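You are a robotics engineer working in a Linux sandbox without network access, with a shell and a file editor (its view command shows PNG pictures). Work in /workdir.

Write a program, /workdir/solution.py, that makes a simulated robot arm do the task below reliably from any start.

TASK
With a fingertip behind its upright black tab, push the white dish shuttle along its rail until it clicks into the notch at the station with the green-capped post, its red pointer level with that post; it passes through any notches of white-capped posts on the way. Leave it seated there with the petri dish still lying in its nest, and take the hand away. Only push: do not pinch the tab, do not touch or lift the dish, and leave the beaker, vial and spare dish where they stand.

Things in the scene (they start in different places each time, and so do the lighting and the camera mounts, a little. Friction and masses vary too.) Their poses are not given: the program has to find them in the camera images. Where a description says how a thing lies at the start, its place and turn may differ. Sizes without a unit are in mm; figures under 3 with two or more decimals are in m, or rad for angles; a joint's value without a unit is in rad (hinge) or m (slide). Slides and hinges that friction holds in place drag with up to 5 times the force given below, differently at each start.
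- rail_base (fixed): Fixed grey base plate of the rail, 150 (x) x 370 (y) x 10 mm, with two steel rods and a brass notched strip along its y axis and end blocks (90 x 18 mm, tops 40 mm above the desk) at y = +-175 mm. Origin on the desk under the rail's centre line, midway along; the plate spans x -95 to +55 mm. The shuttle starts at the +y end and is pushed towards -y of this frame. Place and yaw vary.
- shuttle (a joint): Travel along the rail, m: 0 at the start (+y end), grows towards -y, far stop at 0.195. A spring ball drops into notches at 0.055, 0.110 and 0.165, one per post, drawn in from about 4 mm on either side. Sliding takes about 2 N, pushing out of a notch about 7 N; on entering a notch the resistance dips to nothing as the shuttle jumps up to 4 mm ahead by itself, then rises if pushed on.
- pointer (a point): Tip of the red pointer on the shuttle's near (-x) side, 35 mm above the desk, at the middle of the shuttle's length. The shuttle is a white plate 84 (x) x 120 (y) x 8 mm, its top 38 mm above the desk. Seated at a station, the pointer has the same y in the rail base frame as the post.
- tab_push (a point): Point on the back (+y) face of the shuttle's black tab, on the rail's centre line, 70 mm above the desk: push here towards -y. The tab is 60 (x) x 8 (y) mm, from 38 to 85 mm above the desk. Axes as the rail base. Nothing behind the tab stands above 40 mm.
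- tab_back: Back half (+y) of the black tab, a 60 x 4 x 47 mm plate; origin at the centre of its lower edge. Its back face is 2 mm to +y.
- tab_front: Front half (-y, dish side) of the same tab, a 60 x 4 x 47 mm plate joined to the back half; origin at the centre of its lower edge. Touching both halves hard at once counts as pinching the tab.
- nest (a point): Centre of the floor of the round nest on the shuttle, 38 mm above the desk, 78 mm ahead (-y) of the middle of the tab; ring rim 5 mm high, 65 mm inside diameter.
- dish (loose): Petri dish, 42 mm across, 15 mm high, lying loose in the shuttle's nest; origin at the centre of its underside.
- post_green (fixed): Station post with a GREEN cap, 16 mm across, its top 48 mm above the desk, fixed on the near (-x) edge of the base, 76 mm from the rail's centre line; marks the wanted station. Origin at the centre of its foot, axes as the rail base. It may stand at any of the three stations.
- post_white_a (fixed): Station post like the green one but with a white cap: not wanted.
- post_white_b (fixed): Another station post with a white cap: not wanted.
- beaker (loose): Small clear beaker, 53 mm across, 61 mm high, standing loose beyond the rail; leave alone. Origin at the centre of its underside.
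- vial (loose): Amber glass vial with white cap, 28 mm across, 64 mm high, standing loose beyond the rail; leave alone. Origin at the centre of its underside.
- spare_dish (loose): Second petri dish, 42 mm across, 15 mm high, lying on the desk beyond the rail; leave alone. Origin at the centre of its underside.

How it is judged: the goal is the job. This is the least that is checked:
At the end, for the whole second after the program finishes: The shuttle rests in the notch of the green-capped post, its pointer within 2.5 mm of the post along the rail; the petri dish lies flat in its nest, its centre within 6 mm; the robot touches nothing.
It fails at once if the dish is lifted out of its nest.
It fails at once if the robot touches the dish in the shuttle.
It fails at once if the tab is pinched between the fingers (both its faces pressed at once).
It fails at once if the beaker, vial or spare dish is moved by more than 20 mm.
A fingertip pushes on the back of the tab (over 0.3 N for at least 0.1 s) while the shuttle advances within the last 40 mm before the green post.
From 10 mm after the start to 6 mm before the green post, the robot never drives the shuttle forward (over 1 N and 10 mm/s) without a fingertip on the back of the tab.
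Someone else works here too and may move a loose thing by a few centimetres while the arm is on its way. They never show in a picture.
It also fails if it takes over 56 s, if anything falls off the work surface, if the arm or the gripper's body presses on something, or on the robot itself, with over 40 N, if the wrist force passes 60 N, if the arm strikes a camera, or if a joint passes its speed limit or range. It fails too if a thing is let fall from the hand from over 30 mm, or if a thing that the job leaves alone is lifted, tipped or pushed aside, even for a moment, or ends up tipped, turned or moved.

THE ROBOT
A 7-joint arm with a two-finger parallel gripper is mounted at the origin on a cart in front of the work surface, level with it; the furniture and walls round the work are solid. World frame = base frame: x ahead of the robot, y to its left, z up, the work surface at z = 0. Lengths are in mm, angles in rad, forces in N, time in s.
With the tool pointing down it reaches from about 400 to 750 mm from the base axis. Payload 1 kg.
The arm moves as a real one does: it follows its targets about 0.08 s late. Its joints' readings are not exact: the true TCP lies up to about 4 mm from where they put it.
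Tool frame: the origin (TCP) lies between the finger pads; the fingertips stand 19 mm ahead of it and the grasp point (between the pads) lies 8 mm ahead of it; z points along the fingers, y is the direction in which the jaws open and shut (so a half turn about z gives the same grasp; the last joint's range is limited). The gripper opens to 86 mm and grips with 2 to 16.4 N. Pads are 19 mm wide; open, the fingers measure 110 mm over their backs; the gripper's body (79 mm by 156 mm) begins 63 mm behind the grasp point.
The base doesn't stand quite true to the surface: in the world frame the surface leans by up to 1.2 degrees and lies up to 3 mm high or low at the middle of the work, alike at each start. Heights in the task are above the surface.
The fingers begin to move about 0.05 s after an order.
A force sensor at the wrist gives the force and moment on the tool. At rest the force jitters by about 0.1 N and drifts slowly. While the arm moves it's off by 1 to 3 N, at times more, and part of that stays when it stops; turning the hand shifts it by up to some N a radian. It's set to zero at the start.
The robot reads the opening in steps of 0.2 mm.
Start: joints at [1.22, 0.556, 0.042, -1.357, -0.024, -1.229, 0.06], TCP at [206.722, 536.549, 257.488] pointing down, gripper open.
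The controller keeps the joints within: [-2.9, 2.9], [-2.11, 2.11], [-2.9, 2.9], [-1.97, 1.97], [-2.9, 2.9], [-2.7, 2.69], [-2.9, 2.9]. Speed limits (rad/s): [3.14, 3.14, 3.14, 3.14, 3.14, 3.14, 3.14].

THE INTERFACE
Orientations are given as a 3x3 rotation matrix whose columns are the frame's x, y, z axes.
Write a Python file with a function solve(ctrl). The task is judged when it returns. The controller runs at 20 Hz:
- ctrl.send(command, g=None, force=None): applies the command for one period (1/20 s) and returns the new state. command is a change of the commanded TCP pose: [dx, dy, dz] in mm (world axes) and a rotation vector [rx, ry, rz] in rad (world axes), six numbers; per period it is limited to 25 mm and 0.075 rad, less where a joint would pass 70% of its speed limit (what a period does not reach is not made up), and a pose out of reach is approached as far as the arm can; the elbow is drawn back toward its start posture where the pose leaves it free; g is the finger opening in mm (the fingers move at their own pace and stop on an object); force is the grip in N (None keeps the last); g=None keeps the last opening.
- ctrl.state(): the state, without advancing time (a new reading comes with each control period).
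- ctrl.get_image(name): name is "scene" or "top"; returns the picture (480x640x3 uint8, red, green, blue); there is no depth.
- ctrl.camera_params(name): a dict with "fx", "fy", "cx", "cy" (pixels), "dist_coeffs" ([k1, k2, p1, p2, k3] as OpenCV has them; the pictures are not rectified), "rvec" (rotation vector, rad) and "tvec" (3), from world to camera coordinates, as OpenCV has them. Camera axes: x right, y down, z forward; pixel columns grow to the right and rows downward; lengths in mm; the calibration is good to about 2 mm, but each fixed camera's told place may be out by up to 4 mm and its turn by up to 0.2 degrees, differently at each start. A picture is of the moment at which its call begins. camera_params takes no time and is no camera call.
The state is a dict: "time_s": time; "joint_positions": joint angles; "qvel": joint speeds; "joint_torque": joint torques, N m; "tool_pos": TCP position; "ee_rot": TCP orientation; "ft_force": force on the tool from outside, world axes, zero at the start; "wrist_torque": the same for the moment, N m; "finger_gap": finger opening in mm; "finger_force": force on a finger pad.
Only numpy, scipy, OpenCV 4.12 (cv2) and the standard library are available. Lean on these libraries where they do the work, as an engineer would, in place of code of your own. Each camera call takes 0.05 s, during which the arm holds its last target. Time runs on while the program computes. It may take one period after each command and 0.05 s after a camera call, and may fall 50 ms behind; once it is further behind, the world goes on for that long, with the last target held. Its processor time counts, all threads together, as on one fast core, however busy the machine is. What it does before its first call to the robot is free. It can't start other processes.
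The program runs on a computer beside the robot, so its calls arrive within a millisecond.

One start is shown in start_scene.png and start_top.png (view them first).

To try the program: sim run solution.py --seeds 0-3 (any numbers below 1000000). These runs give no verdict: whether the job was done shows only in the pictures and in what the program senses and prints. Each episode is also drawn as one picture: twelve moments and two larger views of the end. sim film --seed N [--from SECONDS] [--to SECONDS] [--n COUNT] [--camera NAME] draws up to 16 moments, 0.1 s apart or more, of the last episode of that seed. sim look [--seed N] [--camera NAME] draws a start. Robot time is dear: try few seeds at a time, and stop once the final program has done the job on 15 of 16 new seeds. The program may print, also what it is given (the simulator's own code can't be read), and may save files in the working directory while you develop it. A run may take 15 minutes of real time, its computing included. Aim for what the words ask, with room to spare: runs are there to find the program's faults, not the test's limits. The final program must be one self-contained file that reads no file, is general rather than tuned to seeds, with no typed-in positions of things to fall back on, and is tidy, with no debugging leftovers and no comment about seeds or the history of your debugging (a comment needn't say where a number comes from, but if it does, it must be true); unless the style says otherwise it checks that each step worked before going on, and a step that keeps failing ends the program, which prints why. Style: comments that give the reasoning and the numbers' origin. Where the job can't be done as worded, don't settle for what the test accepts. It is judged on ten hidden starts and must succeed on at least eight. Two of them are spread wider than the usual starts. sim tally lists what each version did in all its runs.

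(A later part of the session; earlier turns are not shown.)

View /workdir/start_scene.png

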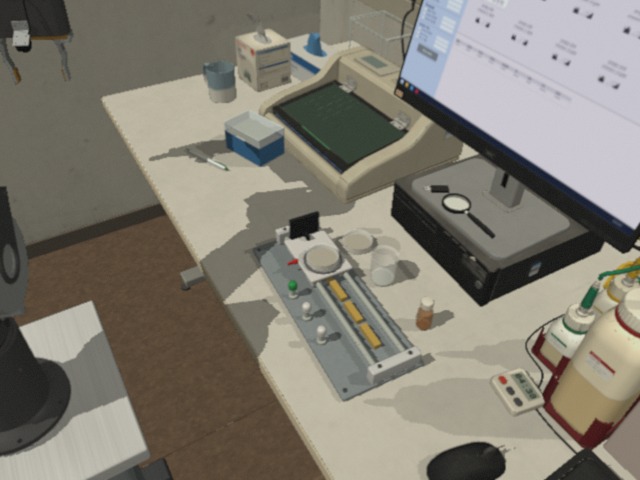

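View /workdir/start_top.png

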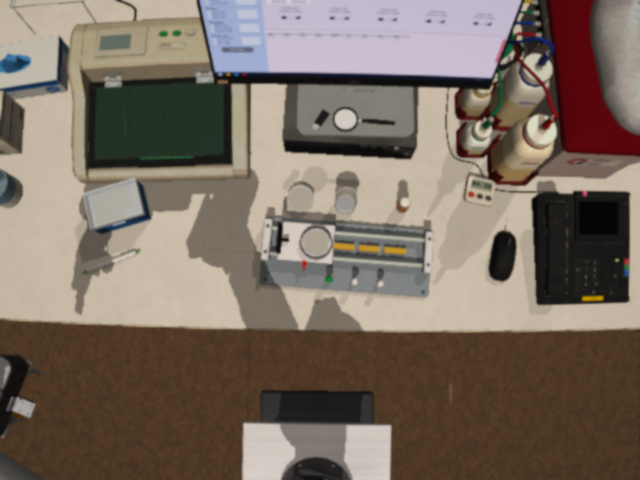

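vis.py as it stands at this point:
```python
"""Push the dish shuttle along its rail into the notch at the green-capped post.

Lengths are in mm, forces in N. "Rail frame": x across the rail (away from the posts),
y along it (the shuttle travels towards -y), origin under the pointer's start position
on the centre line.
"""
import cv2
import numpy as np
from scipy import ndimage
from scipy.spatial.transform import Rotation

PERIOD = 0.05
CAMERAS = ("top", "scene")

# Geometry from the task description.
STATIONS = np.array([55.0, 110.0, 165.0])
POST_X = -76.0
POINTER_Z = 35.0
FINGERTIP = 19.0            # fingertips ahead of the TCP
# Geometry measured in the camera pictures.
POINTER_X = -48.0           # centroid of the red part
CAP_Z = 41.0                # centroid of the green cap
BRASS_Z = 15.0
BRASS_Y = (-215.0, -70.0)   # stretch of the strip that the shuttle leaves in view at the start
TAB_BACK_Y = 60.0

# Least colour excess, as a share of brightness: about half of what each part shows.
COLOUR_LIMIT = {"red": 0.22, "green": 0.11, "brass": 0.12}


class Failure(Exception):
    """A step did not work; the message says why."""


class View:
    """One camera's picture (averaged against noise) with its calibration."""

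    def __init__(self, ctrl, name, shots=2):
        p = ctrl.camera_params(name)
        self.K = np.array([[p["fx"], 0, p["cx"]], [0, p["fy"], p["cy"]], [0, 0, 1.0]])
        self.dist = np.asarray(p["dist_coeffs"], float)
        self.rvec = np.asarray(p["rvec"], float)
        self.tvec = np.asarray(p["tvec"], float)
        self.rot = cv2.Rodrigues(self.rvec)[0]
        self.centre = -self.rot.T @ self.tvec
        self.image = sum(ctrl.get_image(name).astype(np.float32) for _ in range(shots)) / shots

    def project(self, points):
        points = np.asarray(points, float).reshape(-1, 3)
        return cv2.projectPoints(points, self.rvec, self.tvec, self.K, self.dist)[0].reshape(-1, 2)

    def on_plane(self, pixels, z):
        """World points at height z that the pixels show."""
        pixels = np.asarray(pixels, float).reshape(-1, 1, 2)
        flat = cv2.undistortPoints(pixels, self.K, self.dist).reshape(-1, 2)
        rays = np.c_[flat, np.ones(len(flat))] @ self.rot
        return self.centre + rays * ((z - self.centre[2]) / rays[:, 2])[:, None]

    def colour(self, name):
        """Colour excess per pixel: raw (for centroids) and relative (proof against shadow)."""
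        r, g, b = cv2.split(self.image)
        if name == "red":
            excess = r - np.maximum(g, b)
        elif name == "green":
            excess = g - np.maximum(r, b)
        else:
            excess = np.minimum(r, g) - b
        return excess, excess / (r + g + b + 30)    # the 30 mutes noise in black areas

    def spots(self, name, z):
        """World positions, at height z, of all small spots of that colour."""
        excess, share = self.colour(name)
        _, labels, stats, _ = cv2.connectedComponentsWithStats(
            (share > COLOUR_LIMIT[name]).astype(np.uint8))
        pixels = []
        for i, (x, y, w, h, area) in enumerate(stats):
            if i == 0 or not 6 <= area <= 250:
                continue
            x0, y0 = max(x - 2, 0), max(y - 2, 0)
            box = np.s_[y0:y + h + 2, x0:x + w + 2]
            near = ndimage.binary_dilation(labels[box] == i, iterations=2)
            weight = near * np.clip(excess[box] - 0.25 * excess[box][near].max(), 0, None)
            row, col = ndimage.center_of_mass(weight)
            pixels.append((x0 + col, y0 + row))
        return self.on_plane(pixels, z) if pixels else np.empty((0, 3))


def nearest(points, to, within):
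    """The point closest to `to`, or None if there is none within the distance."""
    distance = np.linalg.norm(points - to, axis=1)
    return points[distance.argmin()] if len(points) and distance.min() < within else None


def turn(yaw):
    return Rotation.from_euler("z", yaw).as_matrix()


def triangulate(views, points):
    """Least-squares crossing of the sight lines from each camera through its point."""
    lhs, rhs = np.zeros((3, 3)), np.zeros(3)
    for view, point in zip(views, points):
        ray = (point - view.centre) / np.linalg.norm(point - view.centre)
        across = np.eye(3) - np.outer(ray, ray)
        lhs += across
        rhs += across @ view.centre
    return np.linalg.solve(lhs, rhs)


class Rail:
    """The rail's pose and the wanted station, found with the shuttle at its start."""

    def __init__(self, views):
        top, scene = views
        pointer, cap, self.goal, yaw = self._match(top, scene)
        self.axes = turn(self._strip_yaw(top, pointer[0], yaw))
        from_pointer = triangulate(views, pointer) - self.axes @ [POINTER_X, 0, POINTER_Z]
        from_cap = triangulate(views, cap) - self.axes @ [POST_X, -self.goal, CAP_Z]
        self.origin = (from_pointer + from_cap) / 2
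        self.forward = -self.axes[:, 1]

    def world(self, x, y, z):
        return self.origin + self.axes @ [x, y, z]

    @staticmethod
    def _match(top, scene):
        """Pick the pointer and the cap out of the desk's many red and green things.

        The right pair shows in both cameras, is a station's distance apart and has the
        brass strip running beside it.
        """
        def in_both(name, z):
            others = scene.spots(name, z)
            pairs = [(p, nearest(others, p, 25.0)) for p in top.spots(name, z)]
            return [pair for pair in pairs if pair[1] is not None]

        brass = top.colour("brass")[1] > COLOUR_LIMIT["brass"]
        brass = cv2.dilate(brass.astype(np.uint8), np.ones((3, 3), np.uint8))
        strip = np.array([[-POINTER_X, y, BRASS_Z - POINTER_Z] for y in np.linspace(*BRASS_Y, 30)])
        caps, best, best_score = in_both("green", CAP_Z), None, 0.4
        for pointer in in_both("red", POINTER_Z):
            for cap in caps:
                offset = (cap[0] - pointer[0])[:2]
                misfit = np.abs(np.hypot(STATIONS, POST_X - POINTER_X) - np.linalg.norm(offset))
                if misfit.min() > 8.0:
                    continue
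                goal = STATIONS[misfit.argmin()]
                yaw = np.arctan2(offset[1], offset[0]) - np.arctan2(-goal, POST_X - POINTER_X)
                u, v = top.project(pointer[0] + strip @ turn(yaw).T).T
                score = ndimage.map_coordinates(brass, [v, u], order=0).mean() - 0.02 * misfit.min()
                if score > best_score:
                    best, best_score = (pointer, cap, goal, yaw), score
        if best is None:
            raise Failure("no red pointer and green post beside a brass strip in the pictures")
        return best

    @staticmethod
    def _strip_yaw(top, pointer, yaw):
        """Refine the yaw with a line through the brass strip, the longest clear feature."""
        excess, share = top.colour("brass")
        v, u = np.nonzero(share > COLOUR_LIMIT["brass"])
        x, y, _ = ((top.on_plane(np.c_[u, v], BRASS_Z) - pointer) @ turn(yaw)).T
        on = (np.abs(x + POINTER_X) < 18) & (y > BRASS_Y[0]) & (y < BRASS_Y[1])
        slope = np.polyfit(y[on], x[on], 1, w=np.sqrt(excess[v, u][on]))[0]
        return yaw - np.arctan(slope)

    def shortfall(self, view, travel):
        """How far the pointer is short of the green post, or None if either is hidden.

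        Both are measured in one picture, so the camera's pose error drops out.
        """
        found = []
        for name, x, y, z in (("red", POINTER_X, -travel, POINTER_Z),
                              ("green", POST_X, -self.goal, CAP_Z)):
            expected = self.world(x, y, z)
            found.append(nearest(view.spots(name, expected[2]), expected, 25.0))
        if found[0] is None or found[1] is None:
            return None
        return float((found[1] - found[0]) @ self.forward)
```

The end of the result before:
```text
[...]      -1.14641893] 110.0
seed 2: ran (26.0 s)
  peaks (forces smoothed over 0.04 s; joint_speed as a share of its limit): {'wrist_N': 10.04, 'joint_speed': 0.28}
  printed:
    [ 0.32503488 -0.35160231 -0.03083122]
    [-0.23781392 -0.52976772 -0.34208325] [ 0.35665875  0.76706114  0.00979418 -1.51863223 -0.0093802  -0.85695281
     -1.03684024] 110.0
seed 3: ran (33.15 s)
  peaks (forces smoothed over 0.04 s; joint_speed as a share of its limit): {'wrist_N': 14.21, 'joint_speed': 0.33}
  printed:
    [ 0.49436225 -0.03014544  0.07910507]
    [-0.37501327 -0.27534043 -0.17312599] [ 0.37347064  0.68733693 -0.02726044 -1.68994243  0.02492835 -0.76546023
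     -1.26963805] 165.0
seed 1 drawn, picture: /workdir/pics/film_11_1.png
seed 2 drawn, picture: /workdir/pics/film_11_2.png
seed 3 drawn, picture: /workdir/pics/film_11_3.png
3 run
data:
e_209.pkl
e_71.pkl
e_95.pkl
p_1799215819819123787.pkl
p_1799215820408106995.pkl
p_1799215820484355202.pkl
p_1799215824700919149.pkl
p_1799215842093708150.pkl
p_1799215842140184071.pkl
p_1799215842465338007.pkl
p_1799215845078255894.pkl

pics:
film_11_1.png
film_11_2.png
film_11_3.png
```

```bash
cd /workdir; cat > pl.py <<'E'
import pickle,glob,numpy as np,cv2
try:
    import matplotlib; matplotlib.use('Agg'); import matplotlib.pyplot as plt
except Exception as e: print(e); plt=None
fs=sorted(glob.glob('data/e_*'))
W=np.full((330*len(fs),1500,3),255,np.uint8)
for k,f in enumerate(fs):
    L,I,goal,top=pickle.load(open(f,'rb'))
    print(f,goal); print(' '.join('(%.1f %.1f %.1f)'%(c,x,x-(goal-s) if s is not None else np.nan) for c,x,s,_ in I))
    X=lambda x:(x*7+20).astype(int); Y=lambda y:(330*k+230-y*14).astype(int)
    for y in range(-5,16,5): cv2.line(W,(0,int(Y(np.array(y)))),(1500,int(Y(np.array(y)))),(200,200,200) if y else (0,0,0))
    for x in range(0,210,10): cv2.line(W,(x*7+20,330*k),(x*7+20,330*k+320),(220,220,220)); cv2.putText(W,str(x),(x*7+20,330*k+320),0,.4,0)
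    for y,c in ((L[:,4],(0,0,255)),(L[:,3],(0,180,0)),(L[:,5],(255,0,0)),((L[:,1]-L[:,2])*2,(0,0,0))):
        cv2.polylines(W,[np.c_[X(L[:,2]),Y(y)].astype(np.int32)],False,c)
cv2.imwrite('pl.png',W)
cv2.imwrite('v.png',np.hstack([cv2.resize(I[1][3][60:360,180:440],None,fx=3,fy=3),cv2.resize(I[-1][3][60:360,180:440],None,fx=3,fy=3)])[...,::-1])
E
python3 pl.py
```

View /workdir/pl.png

View /workdir/v.png

View /workdir/pics/film_11_3.png

```text
No module named 'matplotlib'
data/e_209.pkl 110.0
(0.4 0.4 2.0) (10.4 10.3 11.9) (20.4 20.3 21.9) (30.4 29.6 27.3) (40.4 40.3 27.0) (50.4 50.3 26.8) (60.4 60.3 26.8) (70.4 70.3 26.8) (80.4 79.9 26.3) (90.4 89.1 27.9) (100.4 100.4 26.3) (110.4 110.1 26.4) (118.8 118.8 26.4) (120.4 120.3 26.5) (122.0 121.6 26.4) (123.6 123.1 26.6) (125.2 125.1 26.4) (126.8 126.6 26.4) (128.4 128.1 26.5) (130.0 130.8 27.0) (130.4 133.9 27.6) (131.6 134.1 25.3) (133.2 134.7 25.8) (134.8 134.7 25.8) (136.4 134.8 25.9) (138.0 134.9 26.0) (139.6 134.9 26.0) (140.4 135.0 26.0) (141.2 135.0 26.1)
data/e_71.pkl 165.0
(0.4 0.3 -1.1) (10.4 11.0 9.6) (20.4 18.1 16.8) (30.4 30.5 17.2) (40.4 40.8 17.5) (50.4 50.5 17.4) (60.4 60.8 17.6) (70.4 72.9 17.0) (80.4 73.4 17.4) (90.4 90.4 17.8) (100.4 100.7 18.0) (110.4 110.8 17.8) (120.4 120.5 18.1) (130.4 128.0 17.9) (140.4 138.8 18.5) (150.4 149.1 18.4) (160.4 159.1 18.3) (170.4 169.1 18.5) (173.2 171.9 18.5) (174.8 173.5 18.5) (176.4 175.1 18.6) (178.0 176.7 18.6) (179.6 180.1 19.5) (180.4 182.5 17.9) (181.2 182.6 18.0) (182.8 182.7 18.0) (184.4 182.8 18.1) (186.0 182.9 18.1) (187.6 183.0 18.2) (189.2 183.6 18.7) (190.4 190.1 19.6) (190.8 190.4 18.1) (192.4 192.0 18.6) (194.0 193.7 18.7) (195.6 195.3 18.6)
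data/e_95.pkl 110.0
(0.4 0.6 1.8) (10.4 10.6 9.9) (20.4 19.3 17.6) (30.4 30.2 22.4) (40.4 40.4 22.3) (50.4 50.4 22.6) (60.4 60.4 22.7) (70.4 70.4 22.7) (80.4 78.7 22.3) (90.4 89.7 22.3) (100.4 100.6 23.2) (110.4 110.4 23.0) (118.8 118.8 23.0) (120.4 120.3 23.0) (122.0 121.6 23.3) (123.6 123.6 22.9) (125.2 125.0 23.0) (126.8 126.7 23.1) (128.4 128.7 23.1) (130.0 132.3 21.2) (130.4 131.9 20.9) (131.6 132.4 21.3) (133.2 133.5 22.4) (134.8 133.6 22.5) (136.4 133.7 22.6) (138.0 133.8 22.5) (139.6 133.9 22.5) (140.4 134.0 22.5) (141.2 134.1 22.6)
```

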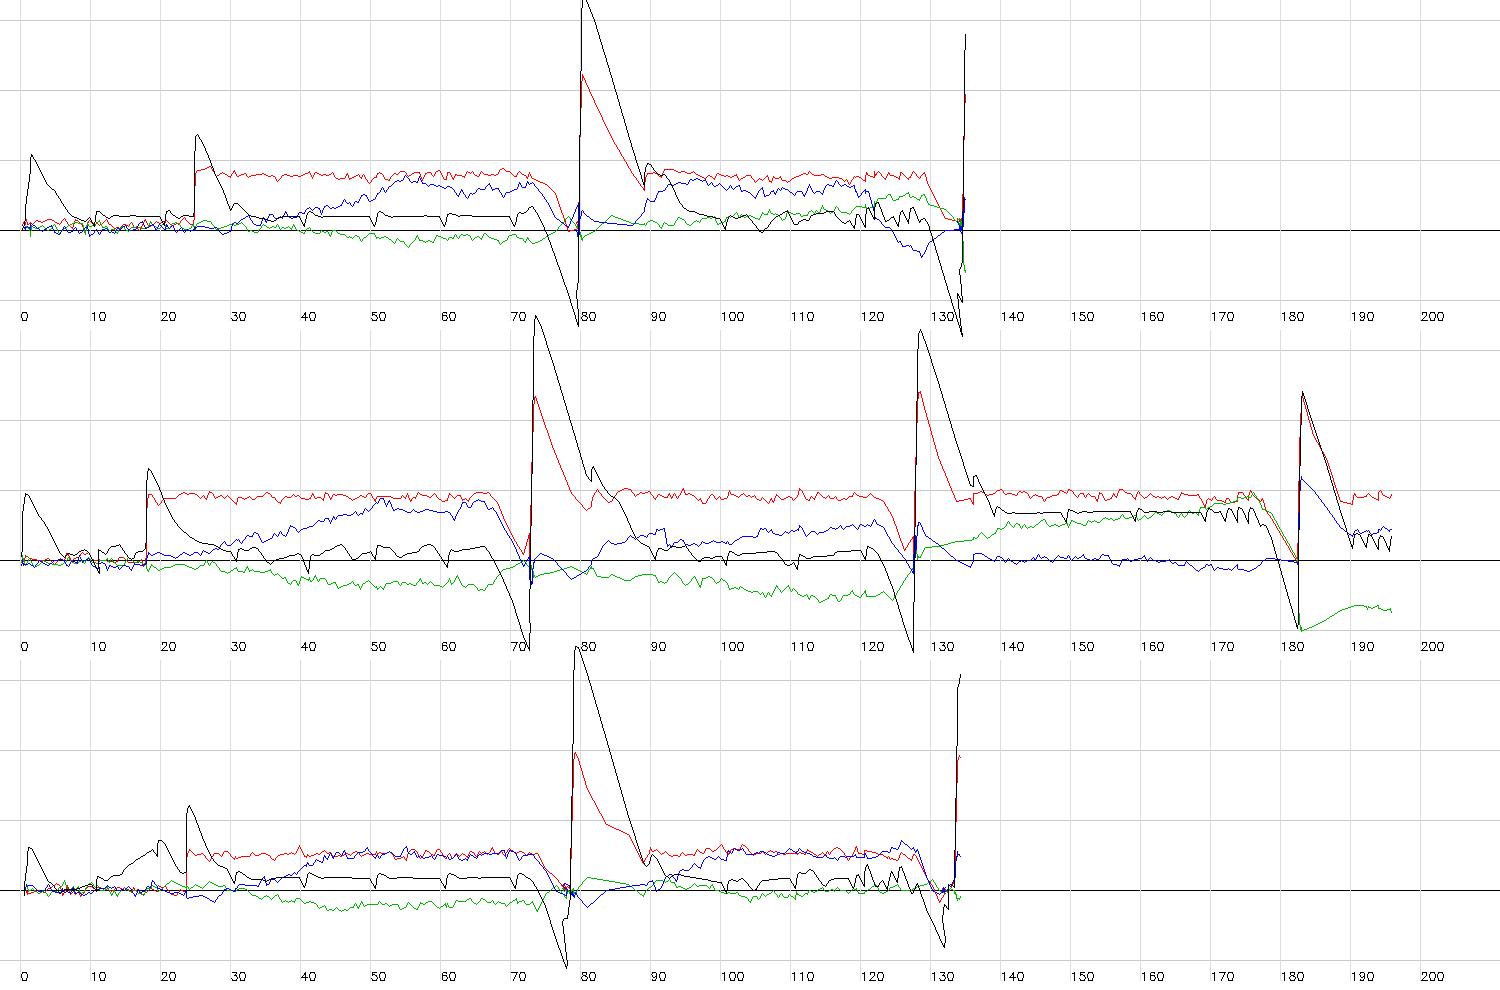

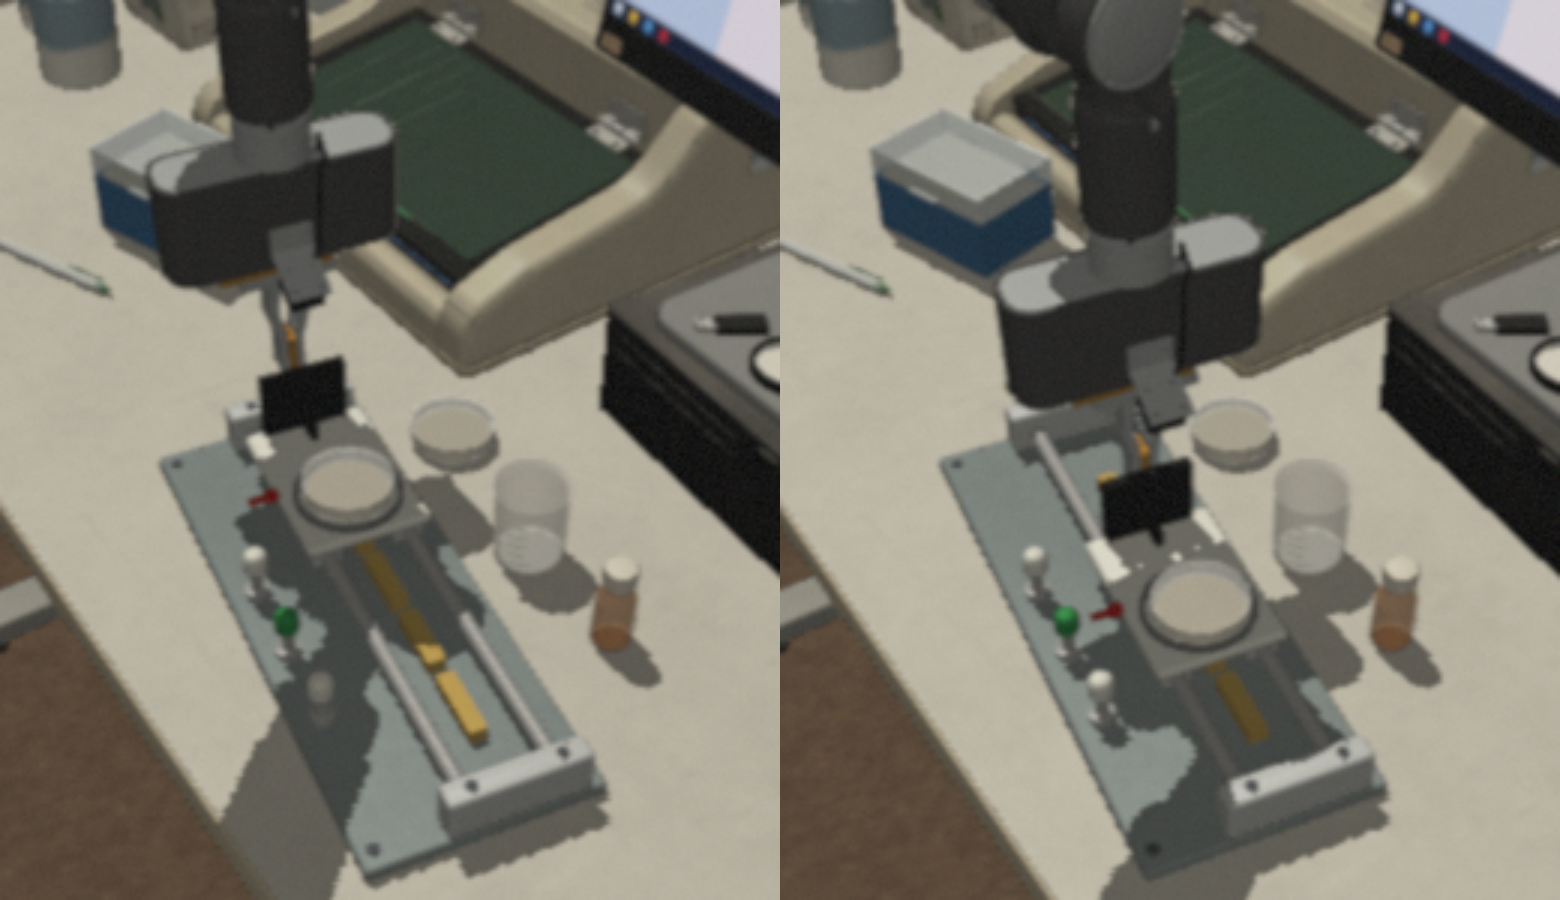

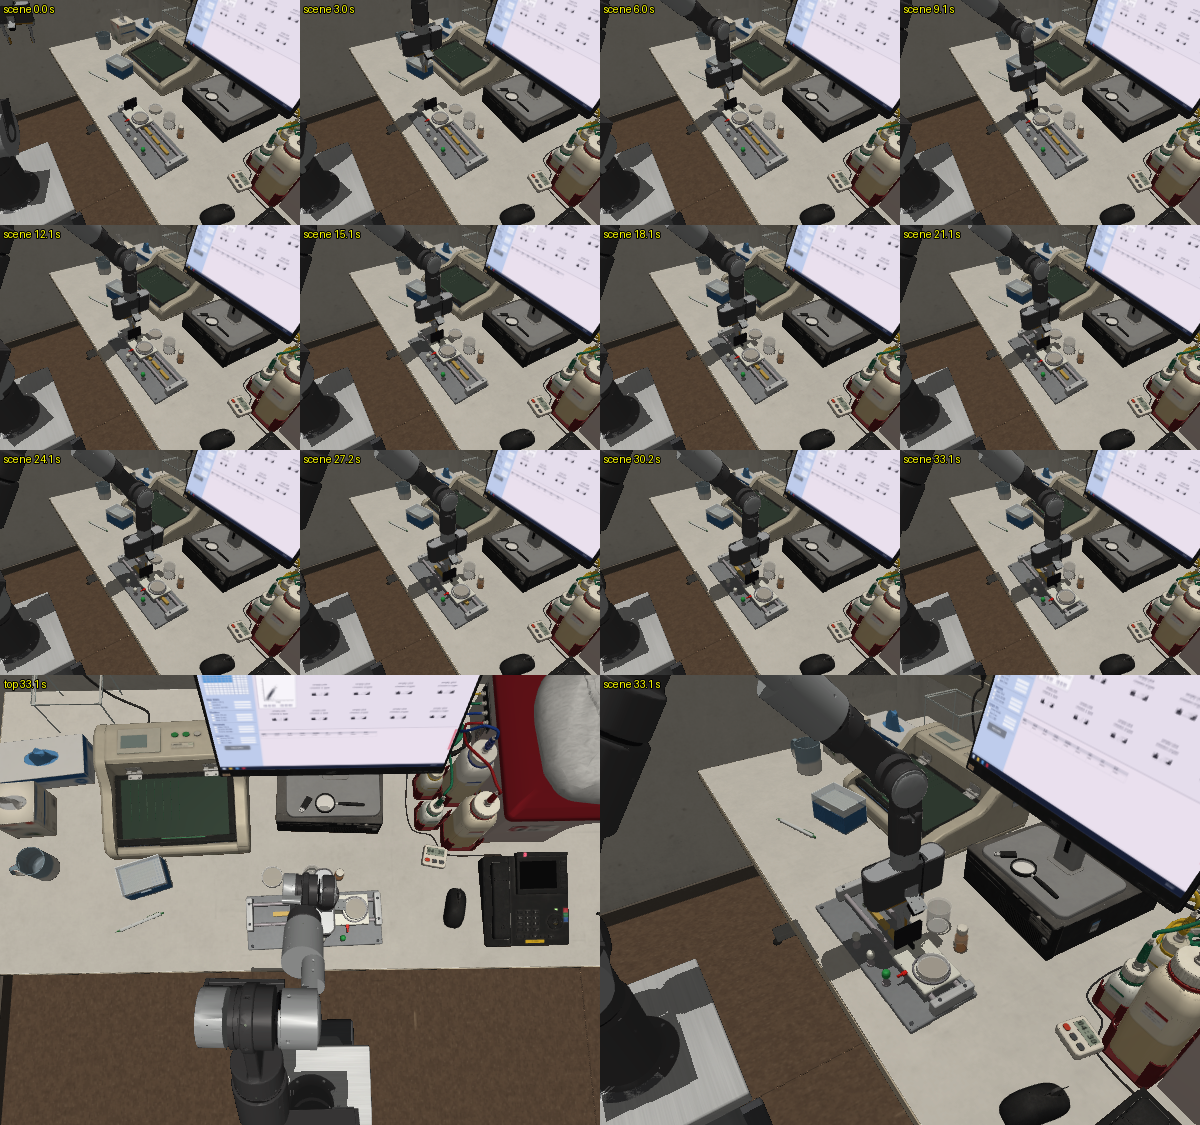

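```bash
cd /workdir; python3 - <<'E'
s=open('vis.py').read()
head_old=s[:s.index('import cv2')]
head='''"""Push the dish shuttle along its rail into the notch at the green-capped post.

The cameras find the rail and the wanted station. The shut fingers then push the tab,
counting the travel from where they first touch it, and stop on feeling the far wall of
the wanted notch. With the hand withdrawn, a last picture confirms the result.

Lengths are in mm, forces in N. Rail frame: x across the rail (away from the posts),
y along it (the shuttle travels towards -y), origin on the desk under the centre line,
level with the pointer's start position.
"""
'''
s=s.replace(head_old,head)
s=s.replace('''COLOUR_LIMIT = {"red": 0.22, "green": 0.11, "brass": 0.12}
''','''COLOUR_LIMIT = {"red": 0.22, "green": 0.11, "brass": 0.12}

# The hand leans back so that the very tip meets the tab's back face, and the rest of the
# finger stays off its top edge. The lean lifts the tip's leading corner by 2.5 mm (pads
# are 19 wide), to just under the push point at 70; the tab reaches from 38 to 85.
LEAN = np.radians(15)
PUSH_Z = 66.0
TRANSIT_Z = 200.0           # fingertip height well above everything on the way
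STANDOFF = 28.0             # half a pad, plus camera and arm errors, plus 10 to spare
CREEP_SPEED = 6.0           # mm/s: the arm gives about 1 mm per N, so force builds slowly
CRUISE_SPEED = 15.0         # mm/s: gentle enough for the loose dish
CREEP_LENGTH = 20.0         # last stretch: the drag is measured here, then the notch is felt
NOTCH_REACH = 4.0           # a notch draws the shuttle in from this far
TOUCH_FORCE = 1.0           # half the lightest drag
SEAT_FORCE = 2.0            # over the drag; leaving a notch takes 5 to 7.5 over it
MAX_FORCE = 30.0            # the worst drag (10) plus a notch, with friction across the tab
SEATED_WITHIN = 2.0         # the task allows 2.5; the top camera is good to about 0.5
RETRY_BEFORE = 36.0         # s; another short push and withdrawal fit in the remaining 20
''')
s+='''

def fingertip(state):
    return state["tool_pos"] + FINGERTIP * state["ee_rot"][:, 2]


def step(ctrl, command):
    """One control period with the fingers shut (so they cannot pinch), watching the force."""
    state = ctrl.send(command, g=0.0)
    if np.linalg.norm(state["ft_force"]) > MAX_FORCE:
        raise Failure(f"the hand met an obstacle (over {MAX_FORCE:.0f} N)")
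    return state


def glide(ctrl, shift, twist, seconds):
    """Change the commanded pose on a minimum-jerk profile, then let the arm catch up."""
    u = np.linspace(0, 1, round(seconds / PERIOD) + 1)
    for share in np.diff(10 * u**3 - 15 * u**4 + 6 * u**5):
        step(ctrl, share * np.r_[shift, twist])
    for _ in range(4):
        step(ctrl, np.zeros(6))


def move(ctrl, tip, rot, seconds):
    """Bring the fingertips to a pose through free space, and check that they got there."""
    for duration in (seconds, 1.0):
        state = ctrl.state()
        twist = Rotation.from_matrix(rot @ state["ee_rot"].T).as_rotvec()
        glide(ctrl, tip - FINGERTIP * rot[:, 2] - state["tool_pos"], twist, duration)
        miss = np.linalg.norm(fingertip(ctrl.state()) - tip)
        if miss < 4.0:
            return
    raise Failure(f"the hand stopped {miss:.0f} mm from {np.round(tip)}")


class Pusher:
    """Pushes the shuttle from behind and keeps count of its travel."""

    def __init__(self, ctrl, rail):
        self.ctrl, self.rail = ctrl, rail
        self.home = fingertip(ctrl.state()), ctrl.state()["ee_rot"]
        # Jaws across the rail: the two shut tips lie side by side against the tab. Of the
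        # two such poses, take the one nearer to the present one.
        along_fingers = np.sin(LEAN) * rail.forward - [0, 0, np.cos(LEAN)]
        jaws = rail.axes[:, 0] * np.copysign(1.0, rail.axes[:, 0] @ self.home[1][:, 1])
        self.rot = np.c_[np.cross(jaws, along_fingers), jaws, along_fingers]
        self.force_zero = np.zeros(3)
        self.travel_zero = 0.0
        self.drag = None

    def travel(self):
        """Travel from the measured fingertip: the commanded one runs up to 10 mm ahead."""
        return fingertip(self.ctrl.state()) @ self.rail.forward - self.travel_zero

    def set_travel(self, travel):
        self.travel_zero += self.travel() - travel

    def advance(self, speed, distance):
        """Go forward, yielding (travel, resistance) each period until the caller breaks off."""
        recent = []
        for _ in range(round(distance / (speed * PERIOD))):
            state = step(self.ctrl, np.r_[speed * PERIOD * self.rail.forward, 0, 0, 0])
            recent.append((self.force_zero - state["ft_force"]) @ self.rail.forward)
            yield self.travel(), min(recent[-2:])    # the lesser of two ignores single spikes

    def get_behind_tab(self, travel):
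        y = TAB_BACK_Y - travel + STANDOFF
        move(self.ctrl, self.rail.world(0, y, TRANSIT_Z), self.rot, 2.5)
        move(self.ctrl, self.rail.world(0, y, PUSH_Z), self.rot, 1.5)
        # Moving and turning the hand shifts the force reading, so zero it here.
        self.force_zero = np.mean(
            [step(self.ctrl, np.zeros(6))["ft_force"] for _ in range(6)], axis=0)

    def touch_tab(self, travel):
        """Touching the tab ties arm to shuttle, free of the cameras' and arm's errors."""
        for _, force in self.advance(CREEP_SPEED, STANDOFF + 12.0):
            if force > TOUCH_FORCE:
                self.set_travel(travel)
                return
        raise Failure("the fingertip did not find the tab")

    def cruise(self):
        """Push through any white notches up to the last stretch, and check the count there."""
        end = self.rail.goal - CREEP_LENGTH
        if self.travel() >= end:
            return
        for travel, _ in self.advance(CRUISE_SPEED, end - self.travel() + 20.0):
            if travel >= end:
                break
        else:
            raise Failure("the shuttle is stuck on the way")
        # The oblique camera is good to about 2 mm: it overrules the count only if that is
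        # clearly wrong, as after a false touch.
        travel = self.travel()
        short = self.rail.shortfall(View(self.ctrl, "scene", shots=1), travel)
        if short is not None and abs(self.rail.goal - short - travel) > 3.0:
            self.set_travel(self.rail.goal - short)

    def seat(self):
        """Creep until the notch's far wall resists; returns whether it was felt.

        The resistance dips on the way in and rises steeply at the notch's middle. The drag
        differs fivefold between starts, so the rise is judged against the drag just before.
        """
        goal, plateau = self.rail.goal, []
        for travel, force in self.advance(CREEP_SPEED, goal - self.travel() + 20.0):
            if travel < goal - 2 * NOTCH_REACH:
                plateau.append(force)
                self.drag = np.median(plateau)
            elif travel > goal + SEATED_WITHIN:
                break
            elif travel > goal - NOTCH_REACH and self.drag is not None:
                if force > self.drag + SEAT_FORCE:
                    return True
        return False

    def withdraw(self):
        """Straight back off the tab first, so as not to drag on it, then up and away."""
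        for _ in range(5):    # unload at once: the arm would go on building up force
            self.ctrl.send(np.r_[-2.0 * self.rail.forward, 0, 0, 0])
        glide(self.ctrl, -15.0 * self.rail.forward, np.zeros(3), 0.5)
        above = fingertip(self.ctrl.state())
        above[2] = self.rail.origin[2] + TRANSIT_Z
        move(self.ctrl, above, self.rot, 1.2)
        move(self.ctrl, *self.home, 2.5)


def find_rail(ctrl, tries=3):
    for remaining in reversed(range(tries)):
        try:
            return Rail([View(ctrl, name) for name in CAMERAS])
        except Failure:
            if not remaining:
                raise


def measure_shortfall(ctrl, rail, travel):
    """The top camera comes first: looking straight down, it does not depend on heights."""
    for name in CAMERAS:
        short = rail.shortfall(View(ctrl, name), travel)
        if short is not None:
            return short
    raise Failure("neither camera shows the pointer and the green post")


def run(ctrl):
    rail = find_rail(ctrl)
    print(f"green post at {rail.goal:.0f} mm of travel")
    pusher = Pusher(ctrl, rail)
    short = measure_shortfall(ctrl, rail, 0.0)
    while ctrl.state()["time_s"] < RETRY_BEFORE:
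        try:
            pusher.get_behind_tab(rail.goal - short)
            pusher.touch_tab(rail.goal - short)
            pusher.cruise()
            felt = pusher.seat()
            travel = pusher.travel()
        finally:
            pusher.withdraw()
        short = measure_shortfall(ctrl, rail, travel)
        print(f"notch {'felt' if felt else 'not felt'}, pushed to {travel:.1f} mm, "
              f"pointer {short:+.1f} mm short of the post")
        if abs(short) <= SEATED_WITHIN:
            return
        if short < 0:
            raise Failure("the shuttle is past the post and cannot be pushed back from behind")
    raise Failure("the shuttle is short of the post and there is no time for another push")


def solve(ctrl):
    try:
        run(ctrl)
        print("done: the shuttle is at the green post")
    except Failure as why:
        print(f"gave up: {why}")
'''
open('solution.py','w').write(s)
E
cat > harness.txt <<'E'

import pickle
_solve=solve
class _W:
    def __init__(s,c): s.c=c;s.L=[];s.I=[]
    def send(s,*a,**k): st=s.c.send(*a,**k); s.L.append((np.array(a[0]),st)); return st
    def get_image(s,n): im=s.c.get_image(n); s.I.append((n,s.c.state()['time_s'],im)); return im
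    def __getattr__(s,n): return getattr(s.c,n)
def solve(ctrl):
    w=_W(ctrl); _solve(w); w.get_image('scene')
    P={n:ctrl.camera_params(n) for n in CAMERAS}
    name='%d'%abs(P['top']['tvec'][2]*100); print(name)
    pickle.dump((w.L,w.I,P),open('/workdir/data/r_%s.pkl'%name,'wb'))
E
cat solution.py harness.txt > dev.py; sim run dev.py --seeds 4-7
cat > an.py <<'E'
import pickle,glob,sys,os,numpy as np,cv2
from solution import *
np.set_printoptions(precision=1,suppress=True,linewidth=190)
fs=sorted(glob.glob('data/r_*'),key=os.path.getmtime)[-int(sys.argv[1]):]
class F:
    def __init__(s,P,ims): s.P=P;s.ims=ims
    def camera_params(s,n): return s.P[n]
    def get_image(s,n): return s.ims[n]
W=np.full((240*len(fs),1500,3),255,np.uint8);T=[]
for k,f in enumerate(fs):
    L,I,P=pickle.load(open(f,'rb'))
    first={n:[i[2] for i in I if i[0]==n][0] for n in CAMERAS};last={n:[i[2] for i in I if i[0]==n][-1] for n in CAMERAS}
    V0=[View(F(P,first),n) for n in CAMERAS];V1=[View(F(P,last),n) for n in CAMERAS];r=Rail(V0)
    t=np.array([s['time_s'] for _,s in L]);tip=np.array([(fingertip(s)-r.origin)@r.axes for _,s in L]);Fo=np.array([s['ft_force']@r.axes for _,s in L]);M=np.array([s['wrist_torque']@r.axes for _,s in L]);q=np.array([s['joint_positions'] for _,s in L])
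    c=np.array([np.linalg.norm(c[:3]) for c,_ in L]);cr=abs(c-.75)<1e-6;sl=np.nonzero(abs(c-.3)<1e-6)[0]
    z=Fo[sl[0]-6:sl[0]].mean(0);Fo-=z;M-=M[sl[0]-6:sl[0]].mean(0)
    A=np.linalg.lstsq(Fo[cr],M[cr,0],rcond=None)[0]*1000
    print(f,r.origin,'goal',r.goal,'drag %.1f peak %.1f seat %.1f'%(np.median(Fo[cr,1]),Fo[cr,1].max(),Fo[sl[-1]:sl[-1]+5,1].max()),'free %.1f'%abs(Fo[sl[0]:sl[0]+20,1]).max(),'lever',A,'tipz',np.array([tip[cr,2].min(),tip[cr,2].max()]),'x',np.array([tip[cr,0].min(),tip[cr,0].max()]),'end',np.array([r.shortfall(v,r.goal) for v in V1]),'q4 %.2f'%q[:,3].min(),'T %.1f'%t[-1])
    X=lambda x:(x*42+20).astype(int); Y=lambda y:(240*k+190-y*9).astype(int)
    for y in range(-5,21,5): cv2.line(W,(0,int(Y(np.array(y)))),(1500,int(Y(np.array(y)))),(200,200,200) if y else (0,0,0))
    for y,col in ((Fo[:,1],(0,0,255)),(Fo[:,0],(0,180,0)),(Fo[:,2],(255,0,0)),((70-tip[:,1]).clip(-30,200)/10,(0,0,0))):
        cv2.polylines(W,[np.c_[X(t),Y(y)].astype(np.int32)],False,col)
    row=[]
    for v,tr in ((V0[0],0),(V1[0],r.goal)):
        gy,gx=np.meshgrid(np.arange(70,-70,-.6),np.arange(50,-95,-.6))
        pts=r.origin+np.c_[gx.ravel(),gy.ravel()-tr,np.full(gx.size,42)]@r.axes.T
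        uv=v.project(pts).reshape(*gx.shape,2).astype(np.float32)
        row.append(cv2.remap(v.image,uv,None,cv2.INTER_CUBIC).clip(0,255).astype(np.uint8))
    T.append(np.hstack(row))
cv2.imwrite('pl.png',W)
while len(T)%2: T.append(T[0]*0)
cv2.imwrite('v.png',np.vstack([np.hstack(T[i:i+2]) for i in range(0,len(T),2)])[...,::-1])
E
python3 an.py 4
```

View /workdir/pl.png

View /workdir/v.png

```text
seed 4: ran (21.2 s)
  peaks (forces smoothed over 0.04 s; joint_speed as a share of its limit): {'wrist_N': 7.69, 'joint_speed': 0.3}
  printed:
    green post at 55 mm of travel
    notch felt, pushed to 55.6 mm, pointer -0.1 mm short of the post
    done: the shuttle is at the green post
    128675
seed 5: ran (28.3 s)
  peaks (forces smoothed over 0.04 s; joint_speed as a share of its limit): {'wrist_N': 13.51, 'joint_speed': 0.35}
  printed:
    green post at 165 mm of travel
    notch felt, pushed to 165.2 mm, pointer -0.2 mm short of the post
    done: the shuttle is at the green post
    131761
seed 6: ran (28.35 s)
  peaks (forces smoothed over 0.04 s; joint_speed as a share of its limit): {'wrist_N': 15.09, 'joint_speed': 0.31}
  printed:
    green post at 165 mm of travel
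    notch felt, pushed to 165.8 mm, pointer -0.2 mm short of the post
    done: the shuttle is at the green post
    132416
seed 7: ran (21.95 s)
  peaks (forces smoothed over 0.04 s; joint_speed as a share of its limit): {'wrist_N': 8.06, 'joint_speed': 0.25}
  printed:
    green post at 55 mm of travel
    notch felt, pushed to 55.2 mm, pointer +0.0 mm short of the post
    done: the shuttle is at the green post
    129694
seed 4 drawn, picture: /workdir/pics/film_15_4.png
seed 5 drawn, picture: /workdir/pics/film_15_5.png
seed 6 drawn, picture: /workdir/pics/film_15_6.png
seed 7 drawn, picture: /workdir/pics/film_15_7.png
4 run
data/r_128675.pkl [556.9  -3.9   5.4] goal 55.0 drag 3.9 peak 4.5 seat 6.4 free 0.5 lever [ 21.2 164.3  -8.7] tipz [65.8 66. ] x [0.3 0.4] end [-0.1 -0.4] q4 -1.60 T 19.8
data/r_129694.pkl [524.1 132.2   2.9] goal 55.0 drag 4.7 peak 5.5 seat 7.1 free 0.5 lever [  8.2 176.8 -46.2] tipz [65.7 65.8] x [-0.1 -0. ] end [ 0.  -0.9] q4 -1.55 T 20.5
data/r_131761.pkl [509.   40.2   5.5] goal 165.0 drag 3.3 peak 10.3 seat 6.4 free 0.5 lever [  3.2 186.9 -56.2] tipz [65.2 67.4] x [-1.6  2.4] end [-0.2  0.2] q4 -1.76 T 26.9
data/r_132416.pkl [512.3 130.5   9. ] goal 165.0 drag 5.6 peak 12.9 seat 8.2 free 0.6 lever [-23.5 169.7 -50. ] tipz [65.6 66.4] x [-0.4  0.1] end [-0.2 -0.1] q4 -1.71 T 26.9
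```

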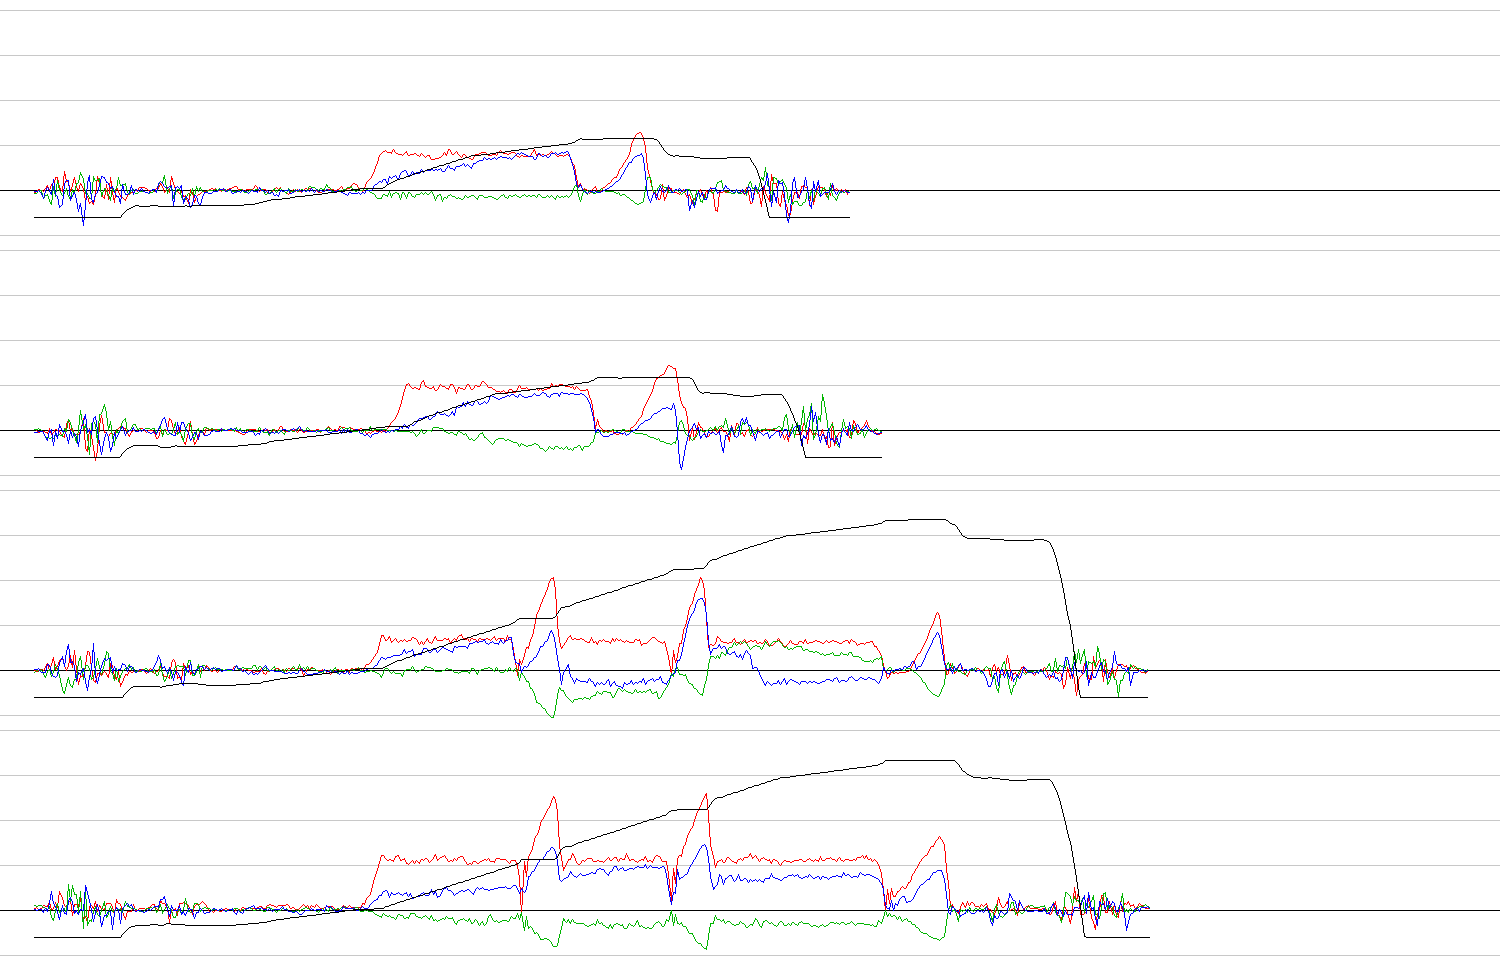

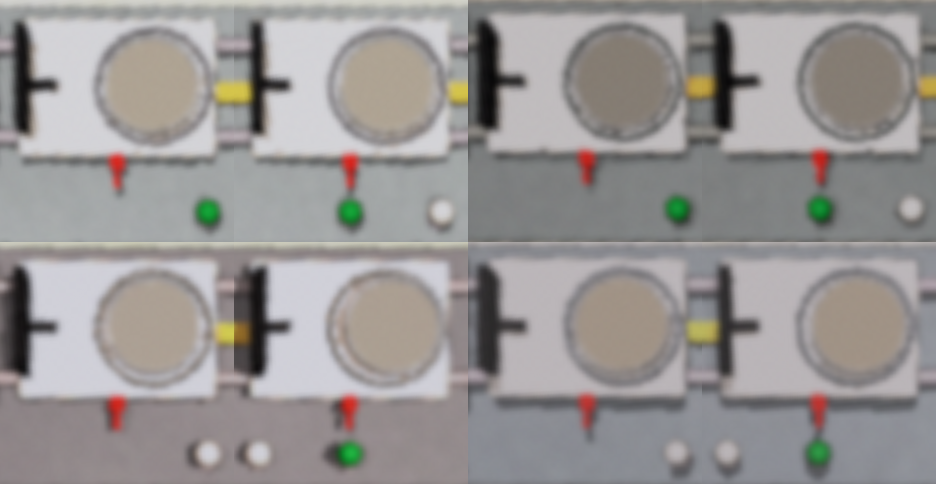

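```bash
cd /workdir; python3 - <<'E'
s=open('an.py').read()
s=s.replace("    T.append(np.hstack(row))","""    T.append(np.hstack(row))
    cs=[]
    for im in row:
        im=im.astype(np.float32);c0=np.median(im[70:100,140:170].reshape(-1,3),0);yy,xx=np.mgrid[:im.shape[0],:im.shape[1]]
        d=np.linalg.norm(im-c0,axis=2);m=(d<12)&(np.hypot(yy-84,xx-155)<56)
        m=cv2.morphologyEx(m.astype(np.uint8),cv2.MORPH_OPEN,cv2.getStructuringElement(cv2.MORPH_ELLIPSE,(41,41)))>0
        w=np.clip(im[...,0]-im[...,1:].max(2)-50,0,None)
        cs.append(np.array([xx[m].mean()-(w*xx).sum()/w.sum(),yy[m].mean()-(w*yy).sum()/w.sum(),2*np.sqrt(m.sum()/np.pi)])*.6)
    print('      dish',cs[0],cs[1],'slip',(cs[1]-cs[0])[:2])""")
open('an.py','w').write(s)
E
sim run dev.py --seeds 0-3 | grep -v drawn;  sim run dev.py --seeds 8-11 | grep -v drawn; python3 an.py 12
```

View /workdir/v.png

```text
seed 0: ran (21.5 s)
  peaks (forces smoothed over 0.04 s; joint_speed as a share of its limit): {'wrist_N': 9.09, 'joint_speed': 0.31}
  printed:
    green post at 55 mm of travel
    notch felt, pushed to 55.5 mm, pointer -0.3 mm short of the post
    done: the shuttle is at the green post
    129372
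seed 1: ran (25.9 s)
  peaks (forces smoothed over 0.04 s; joint_speed as a share of its limit): {'wrist_N': 12.27, 'joint_speed': 0.29}
  printed:
    green post at 110 mm of travel
    notch felt, pushed to 109.9 mm, pointer +0.2 mm short of the post
    done: the shuttle is at the green post
    130401
seed 2: ran (25.3 s)
  peaks (forces smoothed over 0.04 s; joint_speed as a share of its limit): {'wrist_N': 10.4, 'joint_speed': 0.28}
  printed:
    green post at 110 mm of travel
    notch felt, pushed to 110.6 mm, pointer -0.7 mm short of the post
    done: the shuttle is at the green post
    132243
seed 3: ran (28.0 s)
  peaks (forces smoothed over 0.04 s; joint_speed as a share of its limit): {'wrist_N': 14.16, 'joint_speed': 0.35}
  printed:
    green post at 165 mm of travel
    notch felt, pushed to 165.3 mm, pointer -0.1 mm short of the post
    done: the shuttle is at the green post
    132166
4 run
seed 8: ran (21.0 s)
  peaks (forces smoothed over 0.04 s; joint_speed as a share of its limit): {'wrist_N': 6.99, 'joint_speed': 0.33}
  printed:
    green post at 55 mm of travel
    notch felt, pushed to 55.3 mm, pointer -0.3 mm short of the post
    done: the shuttle is at the green post
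    130607
seed 9: ran (28.8 s)
  peaks (forces smoothed over 0.04 s; joint_speed as a share of its limit): {'wrist_N': 17.68, 'joint_speed': 0.36}
  printed:
    green post at 165 mm of travel
    notch felt, pushed to 165.1 mm, pointer -0.1 mm short of the post
    done: the shuttle is at the green post
    131233
seed 10: ran (26.1 s)
  peaks (forces smoothed over 0.04 s; joint_speed as a share of its limit): {'wrist_N': 15.75, 'joint_speed': 0.35}
  printed:
    green post at 110 mm of travel
    notch felt, pushed to 110.1 mm, pointer +0.1 mm short of the post
    done: the shuttle is at the green post
    132611
seed 11: ran (24.45 s)
  peaks (forces smoothed over 0.04 s; joint_speed as a share of its limit): {'wrist_N': 17.36, 'joint_speed': 0.29}
  printed:
    green post at 110 mm of travel
    notch felt, pushed to 110.9 mm, pointer -0.9 mm short of the post
    done: the shuttle is at the green post
    128196
4 run
data/r_128675.pkl [556.9  -3.9   5.4] goal 55.0 drag 3.9 peak 4.5 seat 6.4 free 0.5 lever [ 21.2 164.3  -8.7] tipz [65.8 66. ] x [0.3 0.4] end [-0.1 -0.4] q4 -1.60 T 19.8
      dish [ 20.7 -48.7  53.1] [ 22.2 -48.4  53.6] slip [1.5 0.3]
data/r_129694.pkl [524.1 132.2   2.9] goal 55.0 drag 4.7 peak 5.5 seat 7.1 free 0.5 lever [  8.2 176.8 -46.2] tipz [65.7 65.8] x [-0.1 -0. ] end [ 0.  -0.9] q4 -1.55 T 20.5
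      dish [ 21.7 -48.2  53.7] [ 22.4 -48.5  53. ] slip [ 0.7 -0.3]
data/r_131761.pkl [509.   40.2   5.5] goal 165.0 drag 3.3 peak 10.3 seat 6.4 free 0.5 lever [  3.2 186.9 -56.2] tipz [65.2 67.4] x [-1.6  2.4] end [-0.2  0.2] q4 -1.76 T 26.9
      dish [ 21.5 -49.9  53.5] [ 26.1 -49.1  53. ] slip [4.6 0.9]
data/r_132416.pkl [512.3 130.5   9. ] goal 165.0 drag 5.6 peak 12.9 seat 8.2 free 0.6 lever [-23.5 169.7 -50. ] tipz [65.6 66.4] x [-0.4  0.1] end [-0.2 -0.1] q4 -1.71 T 26.9
      dish [ 20.3 -48.7  54.3] [ 24.4 -48.8  54. ] slip [ 4.1 -0. ]
data/r_129372.pkl [546.  -35.6   5.7] goal 55.0 drag 4.6 peak 5.3 seat 7.3 free 0.5 lever [-54.3 154.  -20.7] tipz [65.8 66. ] x [0.3 0.4] end [-0.3 -0.2] q4 -1.65 T 20.1
      dish [ 22.  -48.6  53.4] [ 23.9 -49.   53.9] slip [ 1.9 -0.3]
data/r_132243.pkl [537.4  95.1   4.4] goal 110.0 drag 2.5 peak 10.1 seat 6.1 free 0.7 lever [-13.4 184.3 -51.2] tipz [65.2 66. ] x [-0.2  0.4] end [-0.6  0.1] q4 -1.61 T 23.9
      dish [ 21.6 -49.2  53.1] [ 27.  -48.6  52.8] slip [5.4 0.6]
data/r_130401.pkl [510.1 209.2  -0.6] goal 110.0 drag 3.7 peak 11.1 seat 6.0 free 0.5 lever [-18. 161. -23.] tipz [65.3 65.7] x [-1.2 -0.8] end [0.2 1.1] q4 -1.61 T 24.4
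      dish [ 19.9 -49.2  54.1] [ 25.1 -49.4  54.4] slip [ 5.2 -0.2]
data/r_132166.pkl [506.7  71.4   6.7] goal 165.0 drag 4.5 peak 11.8 seat 7.2 free 0.3 lever [-12.7 181.5 -55. ] tipz [65.4 66.5] x [-0.3  0.7] end [-0.1  0.3] q4 -1.75 T 26.6
      dish [ 22.1 -50.1  54.1] [ 25.2 -49.9  53.6] slip [3.  0.2]
data/r_130607.pkl [560.9  38.1   7.4] goal 55.0 drag 2.8 peak 3.6 seat 6.0 free 0.5 lever [ -1.1 164.1 -77.6] tipz [65.  65.7] x [-0.2 -0.2] end [-0.3 -0. ] q4 -1.58 T 19.6
      dish [ 22.6 -50.7  54.5] [ 24.9 -50.3  54.6] slip [2.4 0.4]
data/r_132611.pkl [564.3 -64.3   7.5] goal 110.0 drag 6.1 peak 13.7 seat 8.9 free 0.6 lever [-30.5 161.7 -44. ] tipz [65.7 66.2] x [0.2 0.3] end [0.1 0.9] q4 -1.71 T 24.6
      dish [ 22.5 -50.6  53. ] [ 24.4 -50.4  52.2] slip [1.9 0.2]
data/r_128196.pkl [481.2  47.7   4.4] goal 110.0 drag 6.9 peak 14.6 seat 9.4 free 0.7 lever [-28.6 176.7 -53.5] tipz [65.6 66.3] x [0.  0.1] end [-0.9  0.8] q4 -1.80 T 23.0
      dish [ 21.7 -49.9  52.7] [ 23.7 -49.8  53.3] slip [2.  0.1]
data/r_131233.pkl [508.3  80.1   5.3] goal 165.0 drag 6.8 peak 13.9 seat 9.2 free 0.4 lever [-67.5 146.  -32.1] tipz [65.7 66. ] x [-0.   0.1] end [-0.1  0.2] q4 -1.74 T 27.4
      dish [ 20.8 -49.9  53.4] [ 23.8 -50.4  53.4] slip [ 3.  -0.6]
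```

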